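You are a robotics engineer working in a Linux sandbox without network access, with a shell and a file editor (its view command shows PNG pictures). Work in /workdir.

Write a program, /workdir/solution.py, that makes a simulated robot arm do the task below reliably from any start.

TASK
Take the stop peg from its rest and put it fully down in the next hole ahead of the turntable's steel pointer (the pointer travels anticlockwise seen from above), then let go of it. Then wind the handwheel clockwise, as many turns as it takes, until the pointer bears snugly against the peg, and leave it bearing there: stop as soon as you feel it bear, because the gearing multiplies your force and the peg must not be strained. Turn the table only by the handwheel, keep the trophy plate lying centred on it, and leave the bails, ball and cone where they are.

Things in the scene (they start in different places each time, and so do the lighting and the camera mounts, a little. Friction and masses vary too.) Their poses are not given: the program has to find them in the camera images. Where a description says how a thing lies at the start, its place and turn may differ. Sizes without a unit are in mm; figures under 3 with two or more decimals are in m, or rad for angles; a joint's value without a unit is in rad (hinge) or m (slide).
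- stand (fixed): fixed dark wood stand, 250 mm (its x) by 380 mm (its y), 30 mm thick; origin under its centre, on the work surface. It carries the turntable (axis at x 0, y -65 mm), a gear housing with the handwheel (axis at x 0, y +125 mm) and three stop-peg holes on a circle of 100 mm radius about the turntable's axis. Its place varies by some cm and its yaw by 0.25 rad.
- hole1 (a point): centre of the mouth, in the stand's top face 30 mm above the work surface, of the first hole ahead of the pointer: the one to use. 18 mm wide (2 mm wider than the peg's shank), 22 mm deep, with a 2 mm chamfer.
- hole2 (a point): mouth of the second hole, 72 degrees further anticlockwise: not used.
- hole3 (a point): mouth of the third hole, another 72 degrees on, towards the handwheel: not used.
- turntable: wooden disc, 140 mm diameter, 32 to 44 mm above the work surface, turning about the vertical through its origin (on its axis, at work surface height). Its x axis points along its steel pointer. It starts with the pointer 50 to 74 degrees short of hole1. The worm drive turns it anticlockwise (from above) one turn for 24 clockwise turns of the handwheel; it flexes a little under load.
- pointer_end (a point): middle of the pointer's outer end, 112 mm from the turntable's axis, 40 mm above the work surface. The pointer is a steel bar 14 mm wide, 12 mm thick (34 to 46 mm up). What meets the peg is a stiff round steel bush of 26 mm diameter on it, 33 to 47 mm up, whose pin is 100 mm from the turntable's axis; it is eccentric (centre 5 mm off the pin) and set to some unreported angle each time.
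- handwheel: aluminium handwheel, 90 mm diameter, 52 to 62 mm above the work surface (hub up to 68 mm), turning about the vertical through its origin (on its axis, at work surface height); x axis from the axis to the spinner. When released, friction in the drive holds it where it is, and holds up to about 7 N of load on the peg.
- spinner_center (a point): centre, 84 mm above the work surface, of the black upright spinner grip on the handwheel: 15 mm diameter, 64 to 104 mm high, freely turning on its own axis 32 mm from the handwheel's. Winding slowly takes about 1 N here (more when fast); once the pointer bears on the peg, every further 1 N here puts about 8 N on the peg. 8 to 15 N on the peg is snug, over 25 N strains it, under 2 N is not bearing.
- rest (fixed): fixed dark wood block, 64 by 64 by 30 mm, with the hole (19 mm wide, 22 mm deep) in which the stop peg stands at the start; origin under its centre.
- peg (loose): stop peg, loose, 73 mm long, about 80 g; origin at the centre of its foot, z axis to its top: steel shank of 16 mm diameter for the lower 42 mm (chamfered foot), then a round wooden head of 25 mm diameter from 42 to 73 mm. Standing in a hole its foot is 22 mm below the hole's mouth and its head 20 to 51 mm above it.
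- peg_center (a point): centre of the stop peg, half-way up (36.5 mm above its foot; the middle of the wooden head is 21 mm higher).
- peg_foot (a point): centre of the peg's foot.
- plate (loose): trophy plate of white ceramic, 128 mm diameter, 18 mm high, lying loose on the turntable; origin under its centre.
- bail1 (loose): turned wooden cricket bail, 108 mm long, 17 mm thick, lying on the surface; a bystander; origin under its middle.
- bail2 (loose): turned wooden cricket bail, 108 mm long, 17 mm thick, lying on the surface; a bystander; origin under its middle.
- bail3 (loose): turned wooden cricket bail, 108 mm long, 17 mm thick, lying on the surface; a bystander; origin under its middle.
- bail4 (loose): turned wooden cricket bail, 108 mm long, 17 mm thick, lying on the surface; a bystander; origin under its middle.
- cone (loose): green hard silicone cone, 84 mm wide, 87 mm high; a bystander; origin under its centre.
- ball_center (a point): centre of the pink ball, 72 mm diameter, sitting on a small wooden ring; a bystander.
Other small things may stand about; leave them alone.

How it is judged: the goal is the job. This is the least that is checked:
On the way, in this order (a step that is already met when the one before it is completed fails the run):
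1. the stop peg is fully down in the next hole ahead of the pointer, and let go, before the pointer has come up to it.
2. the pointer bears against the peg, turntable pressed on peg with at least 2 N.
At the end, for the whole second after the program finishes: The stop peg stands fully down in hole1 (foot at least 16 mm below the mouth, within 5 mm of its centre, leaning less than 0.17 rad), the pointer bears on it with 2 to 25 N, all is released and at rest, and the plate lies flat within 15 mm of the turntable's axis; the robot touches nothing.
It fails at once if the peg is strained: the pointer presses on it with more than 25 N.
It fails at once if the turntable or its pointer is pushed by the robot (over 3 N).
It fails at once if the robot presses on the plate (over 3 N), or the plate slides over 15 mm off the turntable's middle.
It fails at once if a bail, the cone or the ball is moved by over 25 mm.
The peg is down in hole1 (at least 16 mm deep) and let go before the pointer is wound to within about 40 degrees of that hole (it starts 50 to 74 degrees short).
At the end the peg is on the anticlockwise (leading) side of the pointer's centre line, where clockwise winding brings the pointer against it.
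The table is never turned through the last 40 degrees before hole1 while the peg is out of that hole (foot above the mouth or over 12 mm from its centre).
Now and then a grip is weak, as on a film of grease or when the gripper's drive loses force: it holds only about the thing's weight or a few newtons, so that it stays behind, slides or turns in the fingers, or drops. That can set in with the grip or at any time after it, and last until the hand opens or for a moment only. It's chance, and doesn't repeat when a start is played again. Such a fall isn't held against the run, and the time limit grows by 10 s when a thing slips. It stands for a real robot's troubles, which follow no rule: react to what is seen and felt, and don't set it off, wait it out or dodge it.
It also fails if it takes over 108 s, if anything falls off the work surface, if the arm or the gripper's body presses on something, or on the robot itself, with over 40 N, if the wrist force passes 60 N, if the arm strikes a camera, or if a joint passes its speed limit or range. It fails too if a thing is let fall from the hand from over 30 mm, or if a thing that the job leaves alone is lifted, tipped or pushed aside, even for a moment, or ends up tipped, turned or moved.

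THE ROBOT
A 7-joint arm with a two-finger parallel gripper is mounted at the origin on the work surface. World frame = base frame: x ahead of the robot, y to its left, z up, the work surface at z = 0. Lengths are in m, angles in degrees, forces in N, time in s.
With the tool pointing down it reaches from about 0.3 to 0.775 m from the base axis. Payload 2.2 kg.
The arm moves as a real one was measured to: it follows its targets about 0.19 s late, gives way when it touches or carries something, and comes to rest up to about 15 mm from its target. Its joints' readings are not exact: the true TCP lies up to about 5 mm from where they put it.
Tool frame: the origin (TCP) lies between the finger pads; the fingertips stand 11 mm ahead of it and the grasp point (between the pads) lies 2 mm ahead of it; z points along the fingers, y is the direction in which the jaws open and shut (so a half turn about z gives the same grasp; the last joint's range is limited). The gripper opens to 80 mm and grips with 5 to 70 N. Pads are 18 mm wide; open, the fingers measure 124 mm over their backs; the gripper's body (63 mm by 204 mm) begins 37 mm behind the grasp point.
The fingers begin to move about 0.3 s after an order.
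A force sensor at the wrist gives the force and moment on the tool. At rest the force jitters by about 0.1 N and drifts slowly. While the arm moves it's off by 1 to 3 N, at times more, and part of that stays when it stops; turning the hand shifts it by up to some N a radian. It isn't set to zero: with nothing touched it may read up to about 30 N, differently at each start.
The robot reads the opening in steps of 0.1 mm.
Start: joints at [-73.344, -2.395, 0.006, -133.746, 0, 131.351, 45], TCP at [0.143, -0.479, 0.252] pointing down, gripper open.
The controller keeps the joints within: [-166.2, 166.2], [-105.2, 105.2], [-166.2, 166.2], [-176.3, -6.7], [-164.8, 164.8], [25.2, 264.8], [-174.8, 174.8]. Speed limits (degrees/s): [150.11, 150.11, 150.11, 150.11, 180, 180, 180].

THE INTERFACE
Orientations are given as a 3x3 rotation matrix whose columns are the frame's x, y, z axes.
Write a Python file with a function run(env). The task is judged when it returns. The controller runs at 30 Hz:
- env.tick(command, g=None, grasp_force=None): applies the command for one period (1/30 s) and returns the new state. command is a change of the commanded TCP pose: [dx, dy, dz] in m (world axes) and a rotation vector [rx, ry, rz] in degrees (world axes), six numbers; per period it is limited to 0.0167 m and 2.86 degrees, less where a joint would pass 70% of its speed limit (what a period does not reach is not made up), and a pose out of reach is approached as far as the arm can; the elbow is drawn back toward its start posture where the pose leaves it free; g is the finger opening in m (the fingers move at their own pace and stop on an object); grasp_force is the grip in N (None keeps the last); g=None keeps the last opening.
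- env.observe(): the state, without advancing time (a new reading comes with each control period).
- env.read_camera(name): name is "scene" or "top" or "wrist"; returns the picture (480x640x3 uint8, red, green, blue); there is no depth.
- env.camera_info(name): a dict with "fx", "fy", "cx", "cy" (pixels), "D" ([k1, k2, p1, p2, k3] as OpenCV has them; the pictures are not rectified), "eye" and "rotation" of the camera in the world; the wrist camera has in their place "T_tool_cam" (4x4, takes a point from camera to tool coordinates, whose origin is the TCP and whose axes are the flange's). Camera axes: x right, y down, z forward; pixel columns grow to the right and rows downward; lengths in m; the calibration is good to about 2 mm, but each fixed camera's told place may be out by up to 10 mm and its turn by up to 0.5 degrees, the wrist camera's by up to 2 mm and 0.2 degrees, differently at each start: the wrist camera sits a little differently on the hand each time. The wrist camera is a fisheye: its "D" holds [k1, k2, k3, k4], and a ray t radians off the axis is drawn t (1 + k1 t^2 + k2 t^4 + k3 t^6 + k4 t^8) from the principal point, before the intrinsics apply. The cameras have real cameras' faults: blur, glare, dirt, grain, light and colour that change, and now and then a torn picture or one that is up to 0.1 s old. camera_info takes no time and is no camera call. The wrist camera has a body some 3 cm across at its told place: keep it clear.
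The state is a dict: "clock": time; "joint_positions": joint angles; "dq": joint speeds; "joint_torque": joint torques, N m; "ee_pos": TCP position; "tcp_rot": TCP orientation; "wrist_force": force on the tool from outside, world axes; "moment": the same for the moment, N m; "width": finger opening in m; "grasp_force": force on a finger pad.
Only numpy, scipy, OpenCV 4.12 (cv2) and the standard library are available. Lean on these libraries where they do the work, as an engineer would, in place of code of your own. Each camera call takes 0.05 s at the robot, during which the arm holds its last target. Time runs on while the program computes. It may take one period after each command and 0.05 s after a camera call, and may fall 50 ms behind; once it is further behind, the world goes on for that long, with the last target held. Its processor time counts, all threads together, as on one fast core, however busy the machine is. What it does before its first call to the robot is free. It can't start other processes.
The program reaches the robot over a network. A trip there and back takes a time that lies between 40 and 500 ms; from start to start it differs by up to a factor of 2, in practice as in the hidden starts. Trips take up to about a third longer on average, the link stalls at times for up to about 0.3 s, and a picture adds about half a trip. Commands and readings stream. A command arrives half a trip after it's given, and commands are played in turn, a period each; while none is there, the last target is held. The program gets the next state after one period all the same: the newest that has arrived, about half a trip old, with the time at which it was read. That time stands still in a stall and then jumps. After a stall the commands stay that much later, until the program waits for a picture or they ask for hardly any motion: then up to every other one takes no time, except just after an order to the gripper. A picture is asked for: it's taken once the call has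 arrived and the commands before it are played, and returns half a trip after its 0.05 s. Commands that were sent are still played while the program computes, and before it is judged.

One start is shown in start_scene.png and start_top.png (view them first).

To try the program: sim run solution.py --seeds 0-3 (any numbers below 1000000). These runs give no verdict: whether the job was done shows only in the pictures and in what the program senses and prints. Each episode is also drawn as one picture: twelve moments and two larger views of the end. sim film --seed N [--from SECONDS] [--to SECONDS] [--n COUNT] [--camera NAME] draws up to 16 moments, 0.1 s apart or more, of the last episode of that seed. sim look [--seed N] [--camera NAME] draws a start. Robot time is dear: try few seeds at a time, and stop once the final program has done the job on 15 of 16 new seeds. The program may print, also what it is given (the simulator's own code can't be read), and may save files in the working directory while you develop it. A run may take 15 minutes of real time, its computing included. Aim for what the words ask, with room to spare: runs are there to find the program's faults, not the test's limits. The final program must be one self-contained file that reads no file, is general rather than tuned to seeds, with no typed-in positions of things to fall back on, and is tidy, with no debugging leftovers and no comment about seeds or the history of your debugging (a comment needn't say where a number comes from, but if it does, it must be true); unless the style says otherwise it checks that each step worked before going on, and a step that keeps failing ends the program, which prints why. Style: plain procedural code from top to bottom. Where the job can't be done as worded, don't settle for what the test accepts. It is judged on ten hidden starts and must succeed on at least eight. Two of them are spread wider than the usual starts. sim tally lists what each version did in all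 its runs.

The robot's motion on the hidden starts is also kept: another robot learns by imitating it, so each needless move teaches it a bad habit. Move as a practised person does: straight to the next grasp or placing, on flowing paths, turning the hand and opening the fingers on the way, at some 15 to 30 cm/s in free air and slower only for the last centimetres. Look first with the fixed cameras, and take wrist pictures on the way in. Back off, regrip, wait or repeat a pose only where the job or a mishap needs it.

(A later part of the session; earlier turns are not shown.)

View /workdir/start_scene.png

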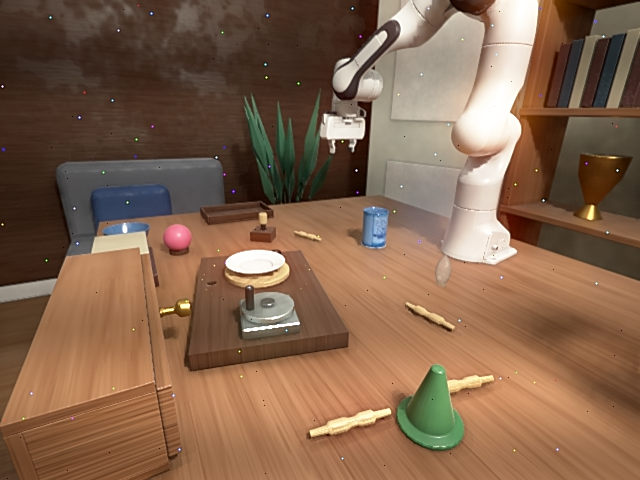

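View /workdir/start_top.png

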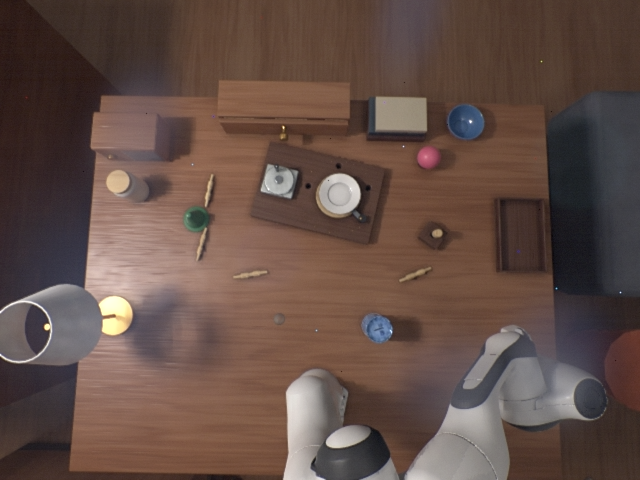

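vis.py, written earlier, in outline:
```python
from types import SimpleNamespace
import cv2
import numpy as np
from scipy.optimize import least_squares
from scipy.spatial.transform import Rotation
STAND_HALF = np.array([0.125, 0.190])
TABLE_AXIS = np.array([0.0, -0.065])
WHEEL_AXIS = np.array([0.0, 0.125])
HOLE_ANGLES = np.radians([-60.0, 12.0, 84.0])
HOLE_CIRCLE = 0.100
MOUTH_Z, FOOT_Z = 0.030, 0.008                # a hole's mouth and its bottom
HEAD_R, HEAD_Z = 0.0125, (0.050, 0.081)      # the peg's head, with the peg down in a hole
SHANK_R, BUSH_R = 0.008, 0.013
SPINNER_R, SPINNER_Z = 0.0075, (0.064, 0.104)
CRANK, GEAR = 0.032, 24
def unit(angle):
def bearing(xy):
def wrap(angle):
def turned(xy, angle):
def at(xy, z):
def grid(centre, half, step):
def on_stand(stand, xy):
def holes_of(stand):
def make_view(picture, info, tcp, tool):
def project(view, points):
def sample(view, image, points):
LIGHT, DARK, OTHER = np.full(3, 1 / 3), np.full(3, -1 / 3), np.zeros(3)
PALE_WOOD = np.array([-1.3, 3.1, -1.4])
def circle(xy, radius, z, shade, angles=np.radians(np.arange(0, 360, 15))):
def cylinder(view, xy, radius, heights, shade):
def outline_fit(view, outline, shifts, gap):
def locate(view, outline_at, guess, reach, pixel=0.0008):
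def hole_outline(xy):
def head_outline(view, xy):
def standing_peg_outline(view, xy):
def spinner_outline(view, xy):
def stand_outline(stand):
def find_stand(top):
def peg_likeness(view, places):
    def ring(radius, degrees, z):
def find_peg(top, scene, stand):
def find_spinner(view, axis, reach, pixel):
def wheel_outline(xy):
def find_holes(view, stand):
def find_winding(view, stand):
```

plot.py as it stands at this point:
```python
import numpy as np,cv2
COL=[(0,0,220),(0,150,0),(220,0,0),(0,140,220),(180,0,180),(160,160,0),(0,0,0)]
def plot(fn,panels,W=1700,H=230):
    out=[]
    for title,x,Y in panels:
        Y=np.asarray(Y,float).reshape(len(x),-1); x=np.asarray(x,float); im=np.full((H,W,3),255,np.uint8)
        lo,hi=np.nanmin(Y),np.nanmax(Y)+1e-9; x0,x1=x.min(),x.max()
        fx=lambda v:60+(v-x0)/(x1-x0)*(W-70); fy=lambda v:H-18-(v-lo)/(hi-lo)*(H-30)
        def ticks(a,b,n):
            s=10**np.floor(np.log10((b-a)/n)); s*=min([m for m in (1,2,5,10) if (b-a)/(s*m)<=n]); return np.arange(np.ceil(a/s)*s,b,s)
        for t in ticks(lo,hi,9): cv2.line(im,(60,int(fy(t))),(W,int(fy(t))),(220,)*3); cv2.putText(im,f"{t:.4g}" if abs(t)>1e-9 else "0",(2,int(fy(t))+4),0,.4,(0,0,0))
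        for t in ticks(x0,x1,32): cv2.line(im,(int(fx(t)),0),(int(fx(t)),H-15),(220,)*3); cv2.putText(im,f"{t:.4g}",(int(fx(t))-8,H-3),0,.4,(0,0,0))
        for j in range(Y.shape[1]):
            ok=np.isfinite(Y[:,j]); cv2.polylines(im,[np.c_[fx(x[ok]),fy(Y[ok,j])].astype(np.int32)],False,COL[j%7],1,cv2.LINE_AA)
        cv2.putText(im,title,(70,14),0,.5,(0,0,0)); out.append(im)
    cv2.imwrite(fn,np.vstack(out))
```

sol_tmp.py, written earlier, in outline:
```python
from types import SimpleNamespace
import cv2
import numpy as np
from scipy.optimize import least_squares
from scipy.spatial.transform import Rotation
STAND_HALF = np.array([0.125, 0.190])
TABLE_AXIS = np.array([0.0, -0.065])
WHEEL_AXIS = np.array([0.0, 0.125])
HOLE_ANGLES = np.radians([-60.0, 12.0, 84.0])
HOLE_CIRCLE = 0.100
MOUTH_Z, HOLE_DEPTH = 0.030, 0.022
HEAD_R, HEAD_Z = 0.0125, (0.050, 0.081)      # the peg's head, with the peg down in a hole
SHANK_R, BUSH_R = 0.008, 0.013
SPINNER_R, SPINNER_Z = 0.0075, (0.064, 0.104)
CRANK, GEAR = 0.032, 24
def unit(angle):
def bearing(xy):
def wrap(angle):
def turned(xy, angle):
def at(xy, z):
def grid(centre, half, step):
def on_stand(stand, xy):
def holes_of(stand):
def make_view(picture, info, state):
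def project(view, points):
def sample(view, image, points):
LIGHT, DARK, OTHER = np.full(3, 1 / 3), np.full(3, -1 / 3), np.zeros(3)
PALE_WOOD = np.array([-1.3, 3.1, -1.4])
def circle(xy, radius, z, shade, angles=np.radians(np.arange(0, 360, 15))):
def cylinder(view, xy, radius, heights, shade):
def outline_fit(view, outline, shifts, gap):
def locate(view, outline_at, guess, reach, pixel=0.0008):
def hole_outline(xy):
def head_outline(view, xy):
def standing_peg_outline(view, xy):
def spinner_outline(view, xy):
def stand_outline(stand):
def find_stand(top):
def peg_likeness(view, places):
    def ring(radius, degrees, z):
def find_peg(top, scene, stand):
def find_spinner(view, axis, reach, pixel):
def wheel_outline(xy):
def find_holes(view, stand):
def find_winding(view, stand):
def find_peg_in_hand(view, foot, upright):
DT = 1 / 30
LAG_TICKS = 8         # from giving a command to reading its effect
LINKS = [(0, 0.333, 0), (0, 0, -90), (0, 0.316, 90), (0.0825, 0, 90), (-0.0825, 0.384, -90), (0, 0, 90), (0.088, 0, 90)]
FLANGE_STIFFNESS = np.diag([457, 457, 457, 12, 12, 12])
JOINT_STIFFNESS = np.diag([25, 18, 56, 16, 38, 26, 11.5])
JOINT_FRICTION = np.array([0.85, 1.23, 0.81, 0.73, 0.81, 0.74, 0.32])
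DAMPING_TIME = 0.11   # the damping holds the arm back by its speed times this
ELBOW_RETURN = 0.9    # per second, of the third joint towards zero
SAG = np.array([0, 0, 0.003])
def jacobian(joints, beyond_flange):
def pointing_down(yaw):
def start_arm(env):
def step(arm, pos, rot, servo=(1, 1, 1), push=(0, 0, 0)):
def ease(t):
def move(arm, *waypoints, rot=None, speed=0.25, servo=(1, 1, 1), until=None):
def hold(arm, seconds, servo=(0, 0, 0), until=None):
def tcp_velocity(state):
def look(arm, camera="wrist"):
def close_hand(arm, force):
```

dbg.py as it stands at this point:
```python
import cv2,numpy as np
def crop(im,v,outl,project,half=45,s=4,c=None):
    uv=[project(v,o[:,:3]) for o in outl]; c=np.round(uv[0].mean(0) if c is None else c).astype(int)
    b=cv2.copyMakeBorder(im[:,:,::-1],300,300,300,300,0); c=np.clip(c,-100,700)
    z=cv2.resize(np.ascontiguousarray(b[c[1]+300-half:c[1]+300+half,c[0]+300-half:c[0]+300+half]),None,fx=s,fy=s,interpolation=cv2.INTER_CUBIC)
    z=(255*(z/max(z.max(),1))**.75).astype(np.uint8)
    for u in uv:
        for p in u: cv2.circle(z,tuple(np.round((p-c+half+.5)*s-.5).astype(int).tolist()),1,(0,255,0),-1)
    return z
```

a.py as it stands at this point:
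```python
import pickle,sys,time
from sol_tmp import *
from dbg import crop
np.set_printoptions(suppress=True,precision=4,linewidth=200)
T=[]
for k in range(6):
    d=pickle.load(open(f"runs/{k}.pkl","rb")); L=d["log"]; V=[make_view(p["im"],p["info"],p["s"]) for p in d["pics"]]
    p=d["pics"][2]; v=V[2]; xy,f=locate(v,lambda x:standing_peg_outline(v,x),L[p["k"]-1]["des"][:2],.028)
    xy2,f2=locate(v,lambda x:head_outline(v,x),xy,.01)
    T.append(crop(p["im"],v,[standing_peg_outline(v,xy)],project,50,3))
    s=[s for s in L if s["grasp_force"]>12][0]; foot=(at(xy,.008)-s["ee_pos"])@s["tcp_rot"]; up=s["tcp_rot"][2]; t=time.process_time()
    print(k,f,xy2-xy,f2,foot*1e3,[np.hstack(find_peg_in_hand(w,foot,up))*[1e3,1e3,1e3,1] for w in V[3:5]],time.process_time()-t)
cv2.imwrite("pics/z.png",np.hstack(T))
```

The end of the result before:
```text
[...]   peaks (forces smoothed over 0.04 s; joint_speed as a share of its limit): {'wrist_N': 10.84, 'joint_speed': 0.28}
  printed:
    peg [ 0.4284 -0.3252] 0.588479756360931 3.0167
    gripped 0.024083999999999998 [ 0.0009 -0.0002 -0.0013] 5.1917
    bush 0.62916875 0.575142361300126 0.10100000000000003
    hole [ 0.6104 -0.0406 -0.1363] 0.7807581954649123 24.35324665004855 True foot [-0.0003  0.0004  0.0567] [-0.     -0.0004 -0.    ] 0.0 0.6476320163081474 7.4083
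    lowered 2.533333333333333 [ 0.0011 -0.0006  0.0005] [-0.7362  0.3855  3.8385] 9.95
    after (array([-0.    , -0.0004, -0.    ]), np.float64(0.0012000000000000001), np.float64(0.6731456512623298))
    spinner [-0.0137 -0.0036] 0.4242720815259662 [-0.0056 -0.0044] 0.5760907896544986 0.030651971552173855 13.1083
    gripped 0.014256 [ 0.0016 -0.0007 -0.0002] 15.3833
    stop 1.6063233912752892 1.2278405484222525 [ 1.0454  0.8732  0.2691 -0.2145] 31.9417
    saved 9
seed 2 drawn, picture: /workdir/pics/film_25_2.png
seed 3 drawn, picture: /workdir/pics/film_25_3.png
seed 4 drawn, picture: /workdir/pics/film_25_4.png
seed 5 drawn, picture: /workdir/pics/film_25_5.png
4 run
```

```bash
cd /workdir; cat > wp.py <<'E'
import pickle,sys
from vis import *
from plot import plot
from scipy.ndimage import gaussian_filter1d as gf
P=[]
for k in sys.argv[1:]:
    d=pickle.load(open(f"runs/{k}.pkl","rb")); L=d["log"]; M=d["meta"]; g=lambda n:np.array([s[n] for s in L]); t=g("clock"); m=t>M["t0"]-1
    p=g("ee_pos")[m]; a=np.unwrap(bearing(p[:,:2]-M["centre"])); done=a[0]-a; F=g("wrist_force")[m]-M["zero"]
    ft=-(F[:,:2]*unit(a-np.pi/2)).sum(1); fr=(F[:,:2]*unit(a)).sum(1); t=t[m]; T=np.array(M["trace"])
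    P+=[(k+" ft fr fz rate load",t,np.c_[ft,fr,F[:,2],np.interp(t,T[:,0],T[:,4]),np.interp(t,T[:,0],T[:,5])])]
    e=(done>M["togo"]-1)&(g("width")[m]<.016)
    P+=[("ft, load, rate vs angle-togo",done[e]-M["togo"],np.c_[ft,np.interp(t,T[:,0],T[:,5]),np.interp(t,T[:,0],T[:,4])][e])]
plot("pics/p.png",P,H=240)
E
python3 wp.py 7 8 9; python3 - <<'E'
import pickle,cv2,numpy as np
d=pickle.load(open("/workdir/runs/6.pkl","rb"))
for s in d["log"][120:190:2]: print(s["clock"],s["width"],round(s["grasp_force"],1),s["ee_pos"].round(3),(s["wrist_force"]-d["log"][0]["wrist_force"]).round(1))
cv2.imwrite("/workdir/pics/z.png",np.hstack([p["im"][:,:,::-1] for p in d["pics"][-2:]]))
E
```

View /workdir/pics/p.png

View /workdir/pics/z.png

```text
5.0417 0.047844 0.0 [ 0.516 -0.419  0.066] [-0.3  0.2 -0.2]
5.1 0.043092 0.0 [ 0.516 -0.419  0.066] [-0.2  0.1 -0.1]
5.1833 0.0351 0.0 [ 0.516 -0.419  0.066] [-0.3  0.2 -0.2]
5.25 0.028512 0.0 [ 0.516 -0.419  0.066] [-0.3  0.2 -0.2]
5.3 0.024191999999999998 40.0 [ 0.516 -0.419  0.066] [-0.2  0.1  0.1]
5.375 0.024083999999999998 40.0 [ 0.516 -0.419  0.066] [-0.4  0.1  0.8]
5.4417 0.024083999999999998 40.0 [ 0.516 -0.419  0.066] [-0.3  0.2  1.5]
5.5 0.024191999999999998 22.5 [ 0.516 -0.419  0.066] [-0.3  0.4  0.2]
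5.5667 0.024839999999999997 4.4 [ 0.516 -0.419  0.066] [-0.1  0.2 -0.1]
5.6417 0.024839999999999997 3.8 [ 0.516 -0.419  0.066] [-0.3  0.1 -1.1]
5.7083 0.024624 3.7 [ 0.517 -0.419  0.068] [-0.5  0.7 -0.9]
5.775 0.024624 3.7 [ 0.517 -0.42   0.074] [ 0.3 -0.2 -2. ]
5.825 0.024516 3.7 [ 0.517 -0.42   0.081] [ 0.1  0.  -2.1]
5.875 0.024083999999999998 3.6 [ 0.517 -0.42   0.09 ] [-0.8  1.2 -1.5]
5.9833 0.004536 0.0 [ 0.518 -0.42   0.112] [-0.8 -0.3  0.3]
6.05 0.00108 0.0 [ 0.52  -0.418  0.125] [-1.  -1.5  1.6]
6.1167 0.000432 0.0 [ 0.521 -0.414  0.134] [-0.2 -1.7  1.5]
6.175 0.000432 0.0 [ 0.524 -0.408  0.138] [-0.9 -1.8  1.5]
6.25 0.000432 0.0 [ 0.528 -0.397  0.139] [-0.8  0.7  0.9]
6.2917 0.000432 0.0 [ 0.53  -0.391  0.138] [-0.6  1.4  0. ]
6.3667 0.000432 0.0 [ 0.533 -0.383  0.135] [ 0.3  1.8 -0.8]
6.4333 0.000432 0.0 [ 0.534 -0.38   0.134] [ 0.7  1.4 -0.6]
6.5 0.000432 0.0 [ 0.533 -0.38   0.133] [-0.2  0.4 -0.2]
6.5667 0.000432 0.0 [ 0.532 -0.382  0.133] [-0.4  0.2 -0. ]
6.6417 0.000432 0.0 [ 0.53  -0.384  0.133] [-0.3  0.2  0.1]
6.7167 0.000432 0.0 [ 0.53  -0.385  0.133] [-0.4  0.1 -0.3]
6.7667 0.000432 0.0 [ 0.53  -0.385  0.133] [-0.1  0.1 -0.2]
6.825 0.000432 0.0 [ 0.53  -0.385  0.133] [-0.2  0.2 -0.3]
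6.9083 0.000432 0.0 [ 0.53  -0.385  0.133] [-0.1  0.1 -0. ]
6.9667 0.000432 0.0 [ 0.53  -0.385  0.133] [-0.1  0.2 -0.1]
7.05 0.000432 0.0 [ 0.53  -0.385  0.133] [-0.2  0.3 -0. ]
7.0917 0.000432 0.0 [ 0.53  -0.385  0.133] [-0.1  0.  -0. ]
7.1667 0.000432 0.0 [ 0.53  -0.385  0.133] [-0.2  0.  -0.2]
7.2333 0.000432 0.0 [ 0.53  -0.385  0.133] [-0.1 -0.  -0.1]
7.3167 0.000432 0.0 [ 0.53  -0.385  0.133] [-0.3  0.2 -0.2]
```

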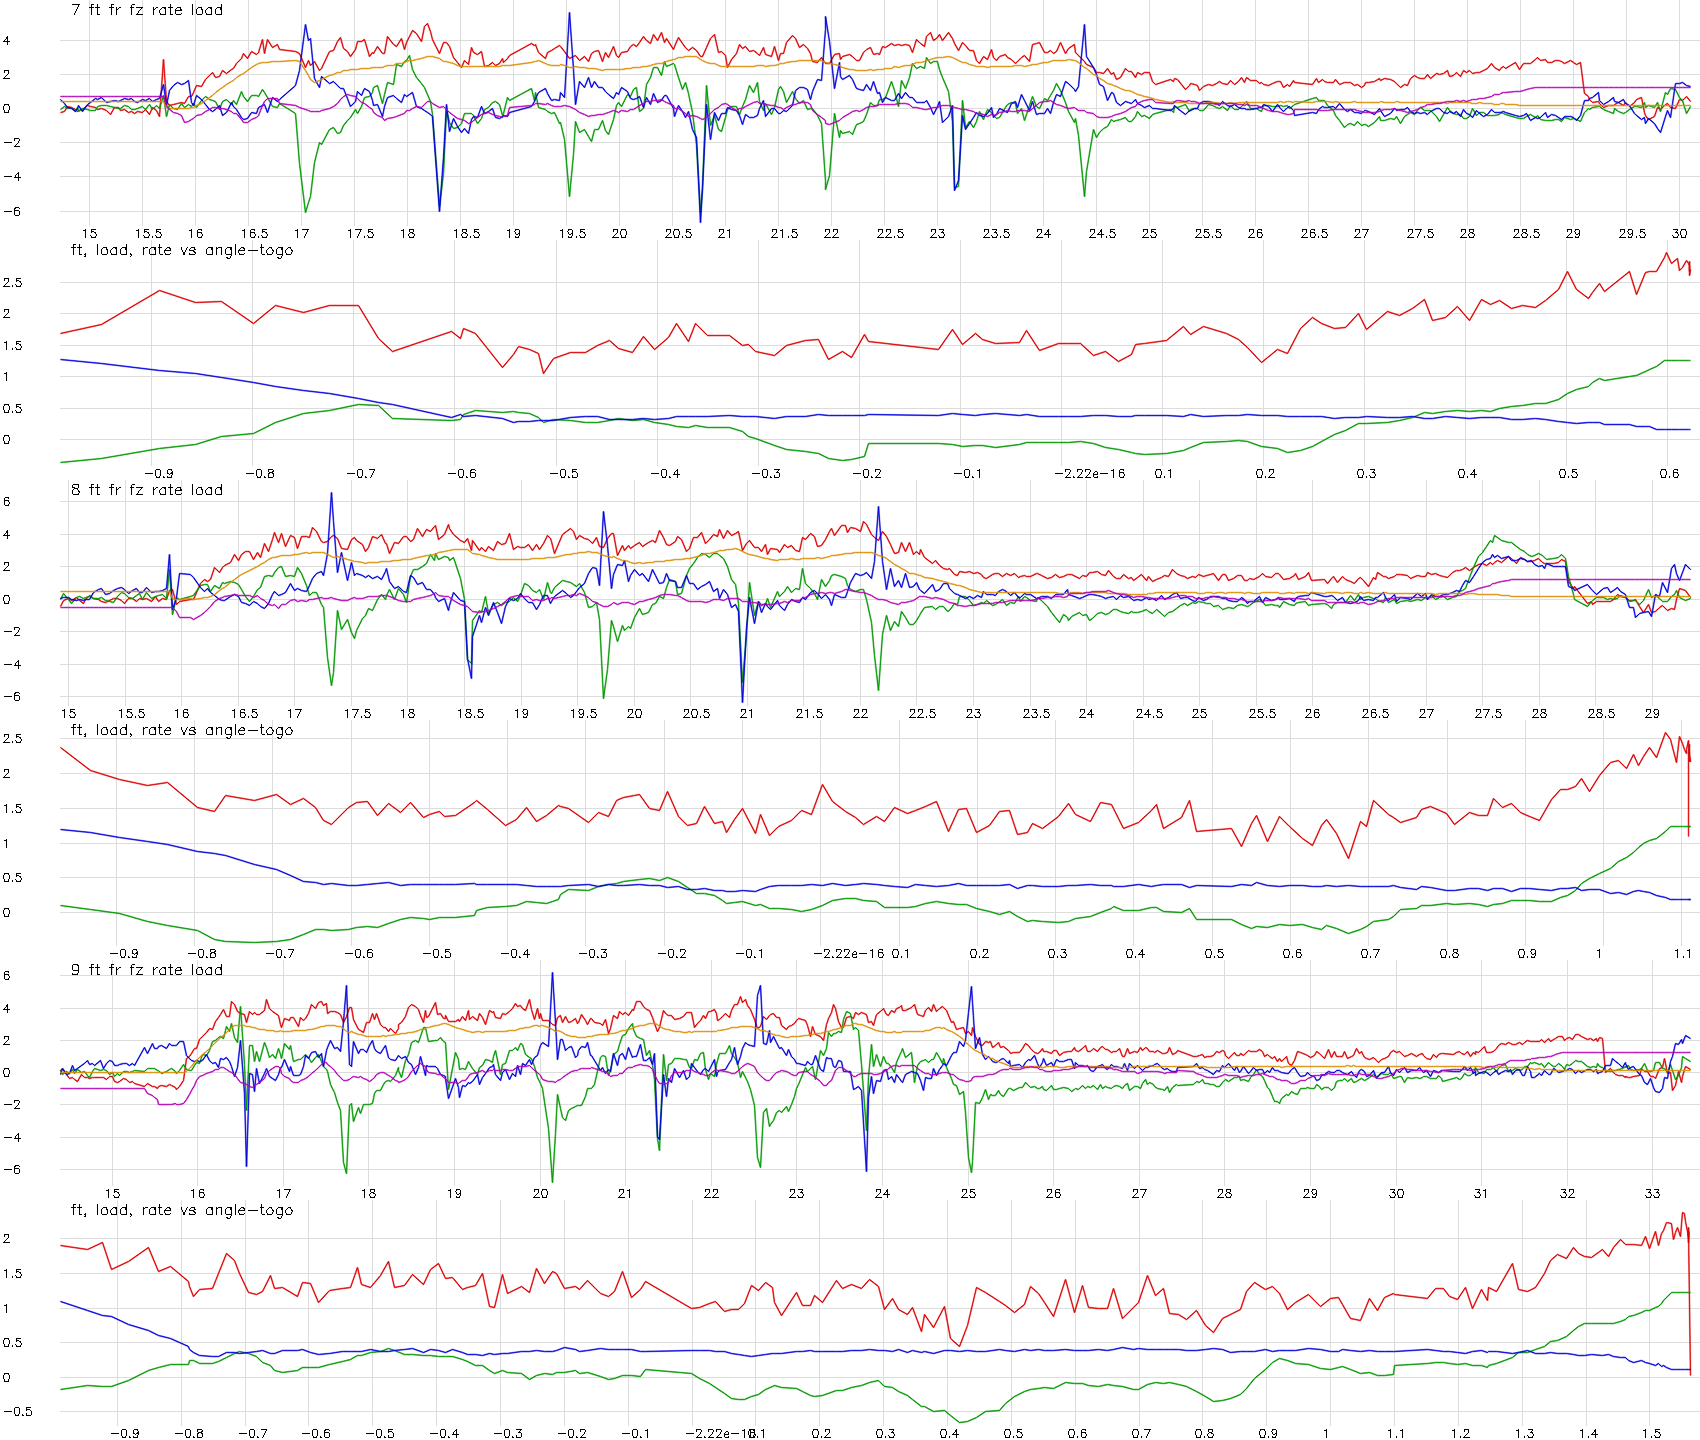

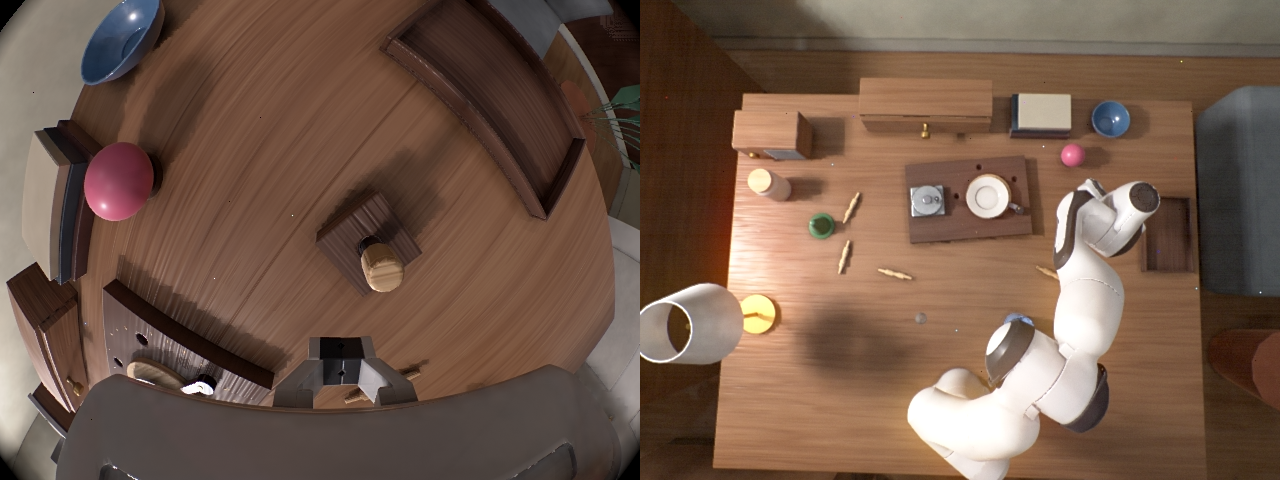

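```bash
cd /workdir; cat vis.py mot.py > sol_tmp.py; cat > ld.py <<'E'
import pickle,sys,time
from sol_tmp import *
from dbg import crop
np.set_printoptions(suppress=True,precision=4,linewidth=200)
def load(k):
    d=pickle.load(open(f"runs/{k}.pkl","rb")); d["V"]=[make_view(p["im"],p["info"],p["s"]["ee_pos"]-.06*tcp_velocity(p["s"]),p["s"]["tcp_rot"]) for p in d["pics"]]; return d
E
cat > a.py <<'E'
from ld import *
import sol_tmp
rows=[];R2=[]
for k in (0,1,2,3,4,5,7,8,9):
    d=load(k); V=d["V"]; i=4 if k<2 else 3; v=V[i]; st0,_=find_stand(V[0]); L=d["log"]
    st0[:2]+=L[d["pics"][i]["k"]-1]["des"][:2]-holes_of(st0)[0]
    st,f=find_holes(v,st0); got=[]; oc=sol_tmp.circle
    def spy(xy,r,*a):
        if r==BUSH_R: got.append(xy)
        return oc(xy,r,*a)
    sol_tmp.circle=spy; w=find_winding(v,st); sol_tmp.circle=oc; pin=got[0]
    off=(np.array([0.0045, 0.005, 0.0055])[:, None, None] * unit(np.radians(np.arange(0, 360, 5)))).reshape(-1, 2); b=pin+off[outline_fit(v,circle(pin,BUSH_R,.047,OTHER),at(off,0),.0012).argmax()]
    H=holes_of(st); h2,f2=locate(v,hole_outline,H[1],.007)
    print(k,w,st[2]-st0[2],np.linalg.norm(h2-H[0]),f2,np.linalg.norm(pin-H[0]),np.linalg.norm(b-H[0]))
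    rows.append(crop(d["pics"][i]["im"],v,[circle(b,BUSH_R,.047,OTHER),circle(pin,.003,.048,OTHER)],project,25,4)); R2.append(crop(d["pics"][i]["im"],v,[hole_outline(h2)],project,25,4))
    if k>6:
        M=d["meta"]; a=locate(V[5],wheel_outline,M["centre"],.008)[0]; s0,_=find_spinner(V[5],a,.002,.0007); a2=locate(V[-1],wheel_outline,a,.008)[0]; s1,_=find_spinner(V[-1],a2,.002,.0007)
        last=[s for s in L if s["width"]<.0148][-1]; held=wrap(M["a0"]-bearing(last["ee_pos"][:2]-M["centre"])-M["togo"])
        print("   held",held,"released",wrap(bearing(s0-a)-bearing(s1-a2)-M["togo"]),wrap(bearing(s0-a)-bearing(s1-a)-M["togo"]))
cv2.imwrite("pics/z.png",np.vstack([np.hstack(rows),np.hstack(R2)]))
E
python3 a.py
```

View /workdir/pics/z.png

View /workdir/pics/film_25_4.png

```text
bush 0.6726018 0.6031437255360516 0.1025
0 (np.float64(20.792398849936696), np.True_) -0.04357714095376686 0.11653752007768037 0.7018972106414761 0.10431722275295309 0.10113872621150327
bush 0.51770234 0.6003278663851148 0.1005
1 (np.float64(16.46727859215404), np.True_) -0.015090875528986913 0.11818009156896779 0.7207908248900926 0.09180479611768712 0.08661204018110996
bush 0.7599087 0.7039341099757714 0.10150000000000002
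2 (np.float64(20.338140660452858), np.True_) -0.02803087769894219 0.1169913499318688 0.7817682532634661 0.09846587803024072 0.10259602075776512
bush 0.60680366 0.46873573257392726 0.10050000000000002
3 (np.float64(22.455954707449102), np.True_) -0.022480299378250024 0.11711747310831454 0.6293829630264541 0.11211894341430524 0.10973703524540249
bush 0.76227295 0.6490073558204629 0.10050000000000003
4 (np.float64(16.79833178689337), np.True_) -0.021540386699422598 0.11627674814717232 0.7883454420661336 0.08907211033953244 0.08929273676955302
bush 0.6332588 0.6182397350458474 0.101
5 (np.float64(24.92076213886089), np.True_) -0.046318271354917506 0.11567026532884285 0.7719704019870344 0.11885597523899956 0.11513798405385134
bush 0.64669347 0.5027591761088986 0.10099999999999998
7 (np.float64(22.49598076903007), np.True_) -0.01975009545994144 0.11671685686313274 0.6477340365316564 0.11240083101560494 0.11005079436227257
   held 0.5151057261339318 released 0.4546063775011646 0.5159207749295618
bush 0.6982472 0.654952194486887 0.1005
8 (np.float64(16.80103414084798), np.True_) -0.019515234059190423 0.11555709879612369 0.7930890138836331 0.08907211033953233 0.08930384630557148
   held 1.0129156517512428 released 0.9582407640343504 0.948180099895815
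bush 0.62916875 0.575142361300126 0.10099999999999999
9 (np.float64(24.35324665004853), np.True_) -0.04631827135491573 0.11567026532884289 0.7823640102514934 0.11885597523899952 0.11438447081231135
   held 1.6330313022707905 released 1.6531026005683422 1.7016209357753773
```

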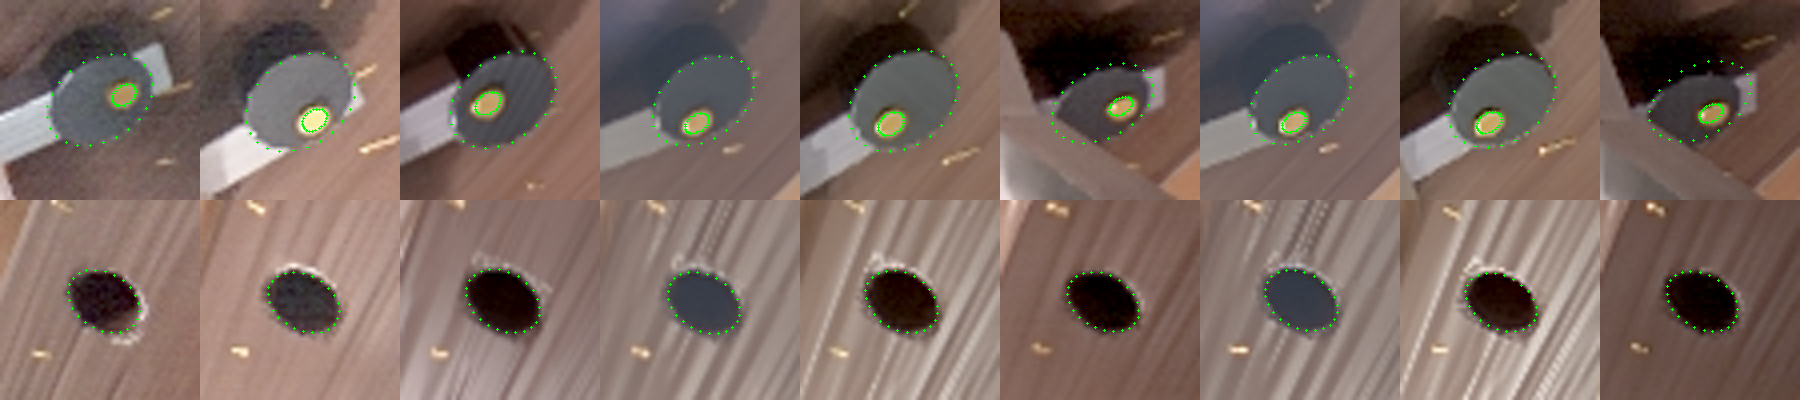

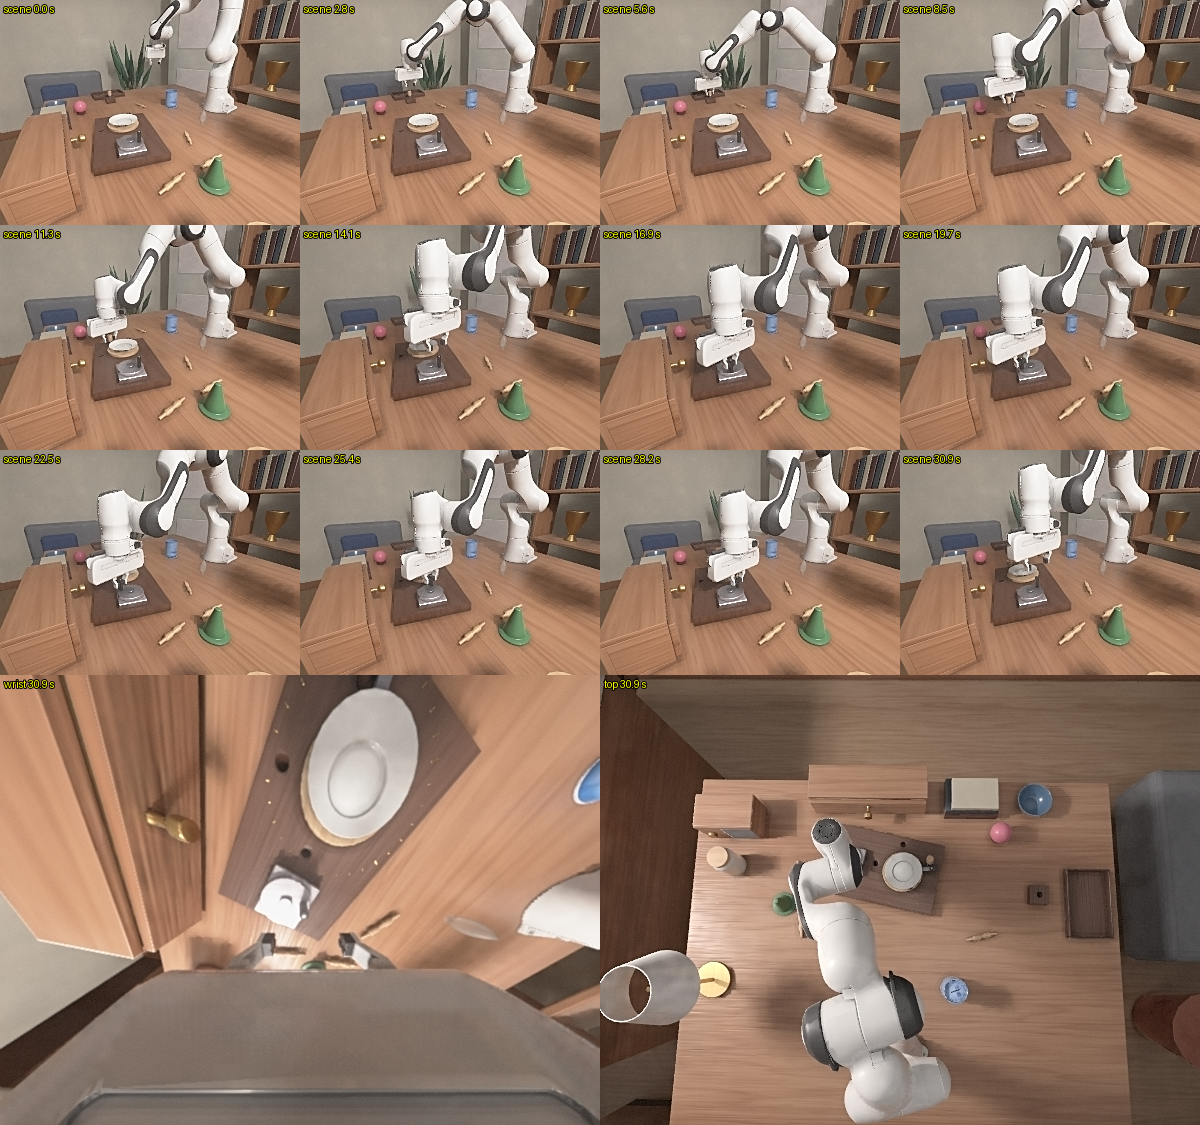

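```bash
cd /workdir; cat > a.py <<'E'
from ld import *
from plot import plot
from scipy.ndimage import gaussian_filter1d as gf
P=[]
for k in (0,1,7,8,9):
    d=pickle.load(open(f"runs/{k}.pkl","rb")); L=d["log"]; M=d["meta"]; g=lambda n:np.array([s[n] for s in L]); t=g("clock"); m=(t>M["t0"]+.5)&(g("width")<.0148)
    p=g("ee_pos")[m,:2]; c=least_squares(lambda x:np.linalg.norm(p-x[:2],axis=1)-x[2],np.r_[M["centre"],.032]).x
    a=np.unwrap(bearing(p-c[:2])); done=a[0]-a; F=g("wrist_force")[m]-M["zero"]; T=unit(a-np.pi/2)
    ft=-(F[:,:2]*T).sum(1); fr=(F[:,:2]*unit(a)).sum(1); w=(np.array([tcp_velocity(s)[:2] for s,o in zip(L,m) if o])*T).sum(1)/CRANK
    X=np.c_[a*0+1,w,T,fr,abs(fr),F[:,2],abs(F[:,2]),np.gradient(gf(w,1))*30]; e=done<done[-1]-.6
    x=np.linalg.lstsq(X[e],ft[e],rcond=None)[0]; print(k,c[:2]-M["centre"],c[2],x,(X@x-ft)[e].std())
    s=done>done[-1]-2.2
    P.append((f"{k} resid, fr, fz, w",done[s]-done[-1],np.c_[gf(ft-X[:,:4]@x[:4],1.5),fr/2,F[:,2]/2,w][s]))
plot("pics/p.png",P,H=260)
A=[]
for k in range(12):
    d=pickle.load(open(f"data/c{k}.pkl","rb")); top=make_view(d["top"],d["top_info"],0,0); st,_=find_stand(top)
    f=[(locate(top,lambda p:stand_outline(np.r_[p,y])[36:],st[:2],.004,.002),y) for y in st[2]+np.arange(-.04,.04,.004)]; (xy,_),y=max(f,key=lambda r:r[0][1])
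    H=np.array([locate(top,hole_outline,h,.005,.002)[0] for h in holes_of(st)]); A.append(np.degrees(wrap(bearing(H[2]-H[0])-y-np.pi/2))-72); print(A[-1].round(1),turned(H-xy,-y).ravel()*1e3)
print(np.median(A))
E
python3 a.py
```

View /workdir/pics/p.png

```text
0 [-0.0001 -0.0001] 0.03187458492990865 [ 1.064   0.9278  0.0421 -0.1632  0.0424  0.0083 -0.0297  0.0008  0.0529] 0.30369002784007687
1 [0.0001 0.    ] 0.03185621373401016 [ 1.1434  0.9086 -0.0276 -0.1561  0.0746 -0.0384  0.0273 -0.0189  0.0761] 0.28929801943968286
7 [ 0. -0.] 0.031949891160857925 [ 0.8756  1.0243 -0.3005 -0.0114 -0.0228  0.0597 -0.0134 -0.1639  0.0548] 0.31761044729943627
8 [ 0. -0.] 0.031962845160869544 [ 0.9811  1.012  -0.0857 -0.228   0.0258  0.0464  0.0138 -0.0786  0.0496] 0.29389410820910195
9 [ 0.0001 -0.    ] 0.03197149274702415 [ 1.0144  0.93    0.2071 -0.1727  0.056   0.0188  0.0199 -0.0029  0.0705] 0.3241964471061657
-60.3 [  49.0649 -154.8249   97.7226  -46.0973   10.1484   33.3832]
-59.6 [  61.1558 -150.8705  108.6541  -43.4702   20.4444   34.2934]
-57.8 [  66.9523 -158.2447  109.9694  -48.492    20.0306   26.5786]
-60.2 [  50.5111 -146.3032   97.6816  -37.7423   11.6852   39.9133]
-59.4 [  53.8853 -157.9393  100.4131  -49.2831   12.0726   29.1724]
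-61.9 [  55.8802 -148.0789  107.091   -42.6063   22.5563   38.7487]
-60.8 [  43.5595 -161.3936   92.5755  -52.5832    6.1638   27.1205]
-60.1 [  50.8718 -147.9114   99.4055  -38.409    11.2311   39.9399]
-60.6 [  49.5953 -160.9232   98.2668  -50.7523   11.5726   27.1965]
-59.8 [  57.3117 -147.7065  105.1849  -40.9409   17.0888   38.1523]
-60.4 [  50.0141 -147.4139   98.8871  -39.2954   11.7226   38.5272]
-60.2 [  51.3422 -158.9318   99.2138  -51.2337   12.5116   27.3052]
-60.22257435378725
```

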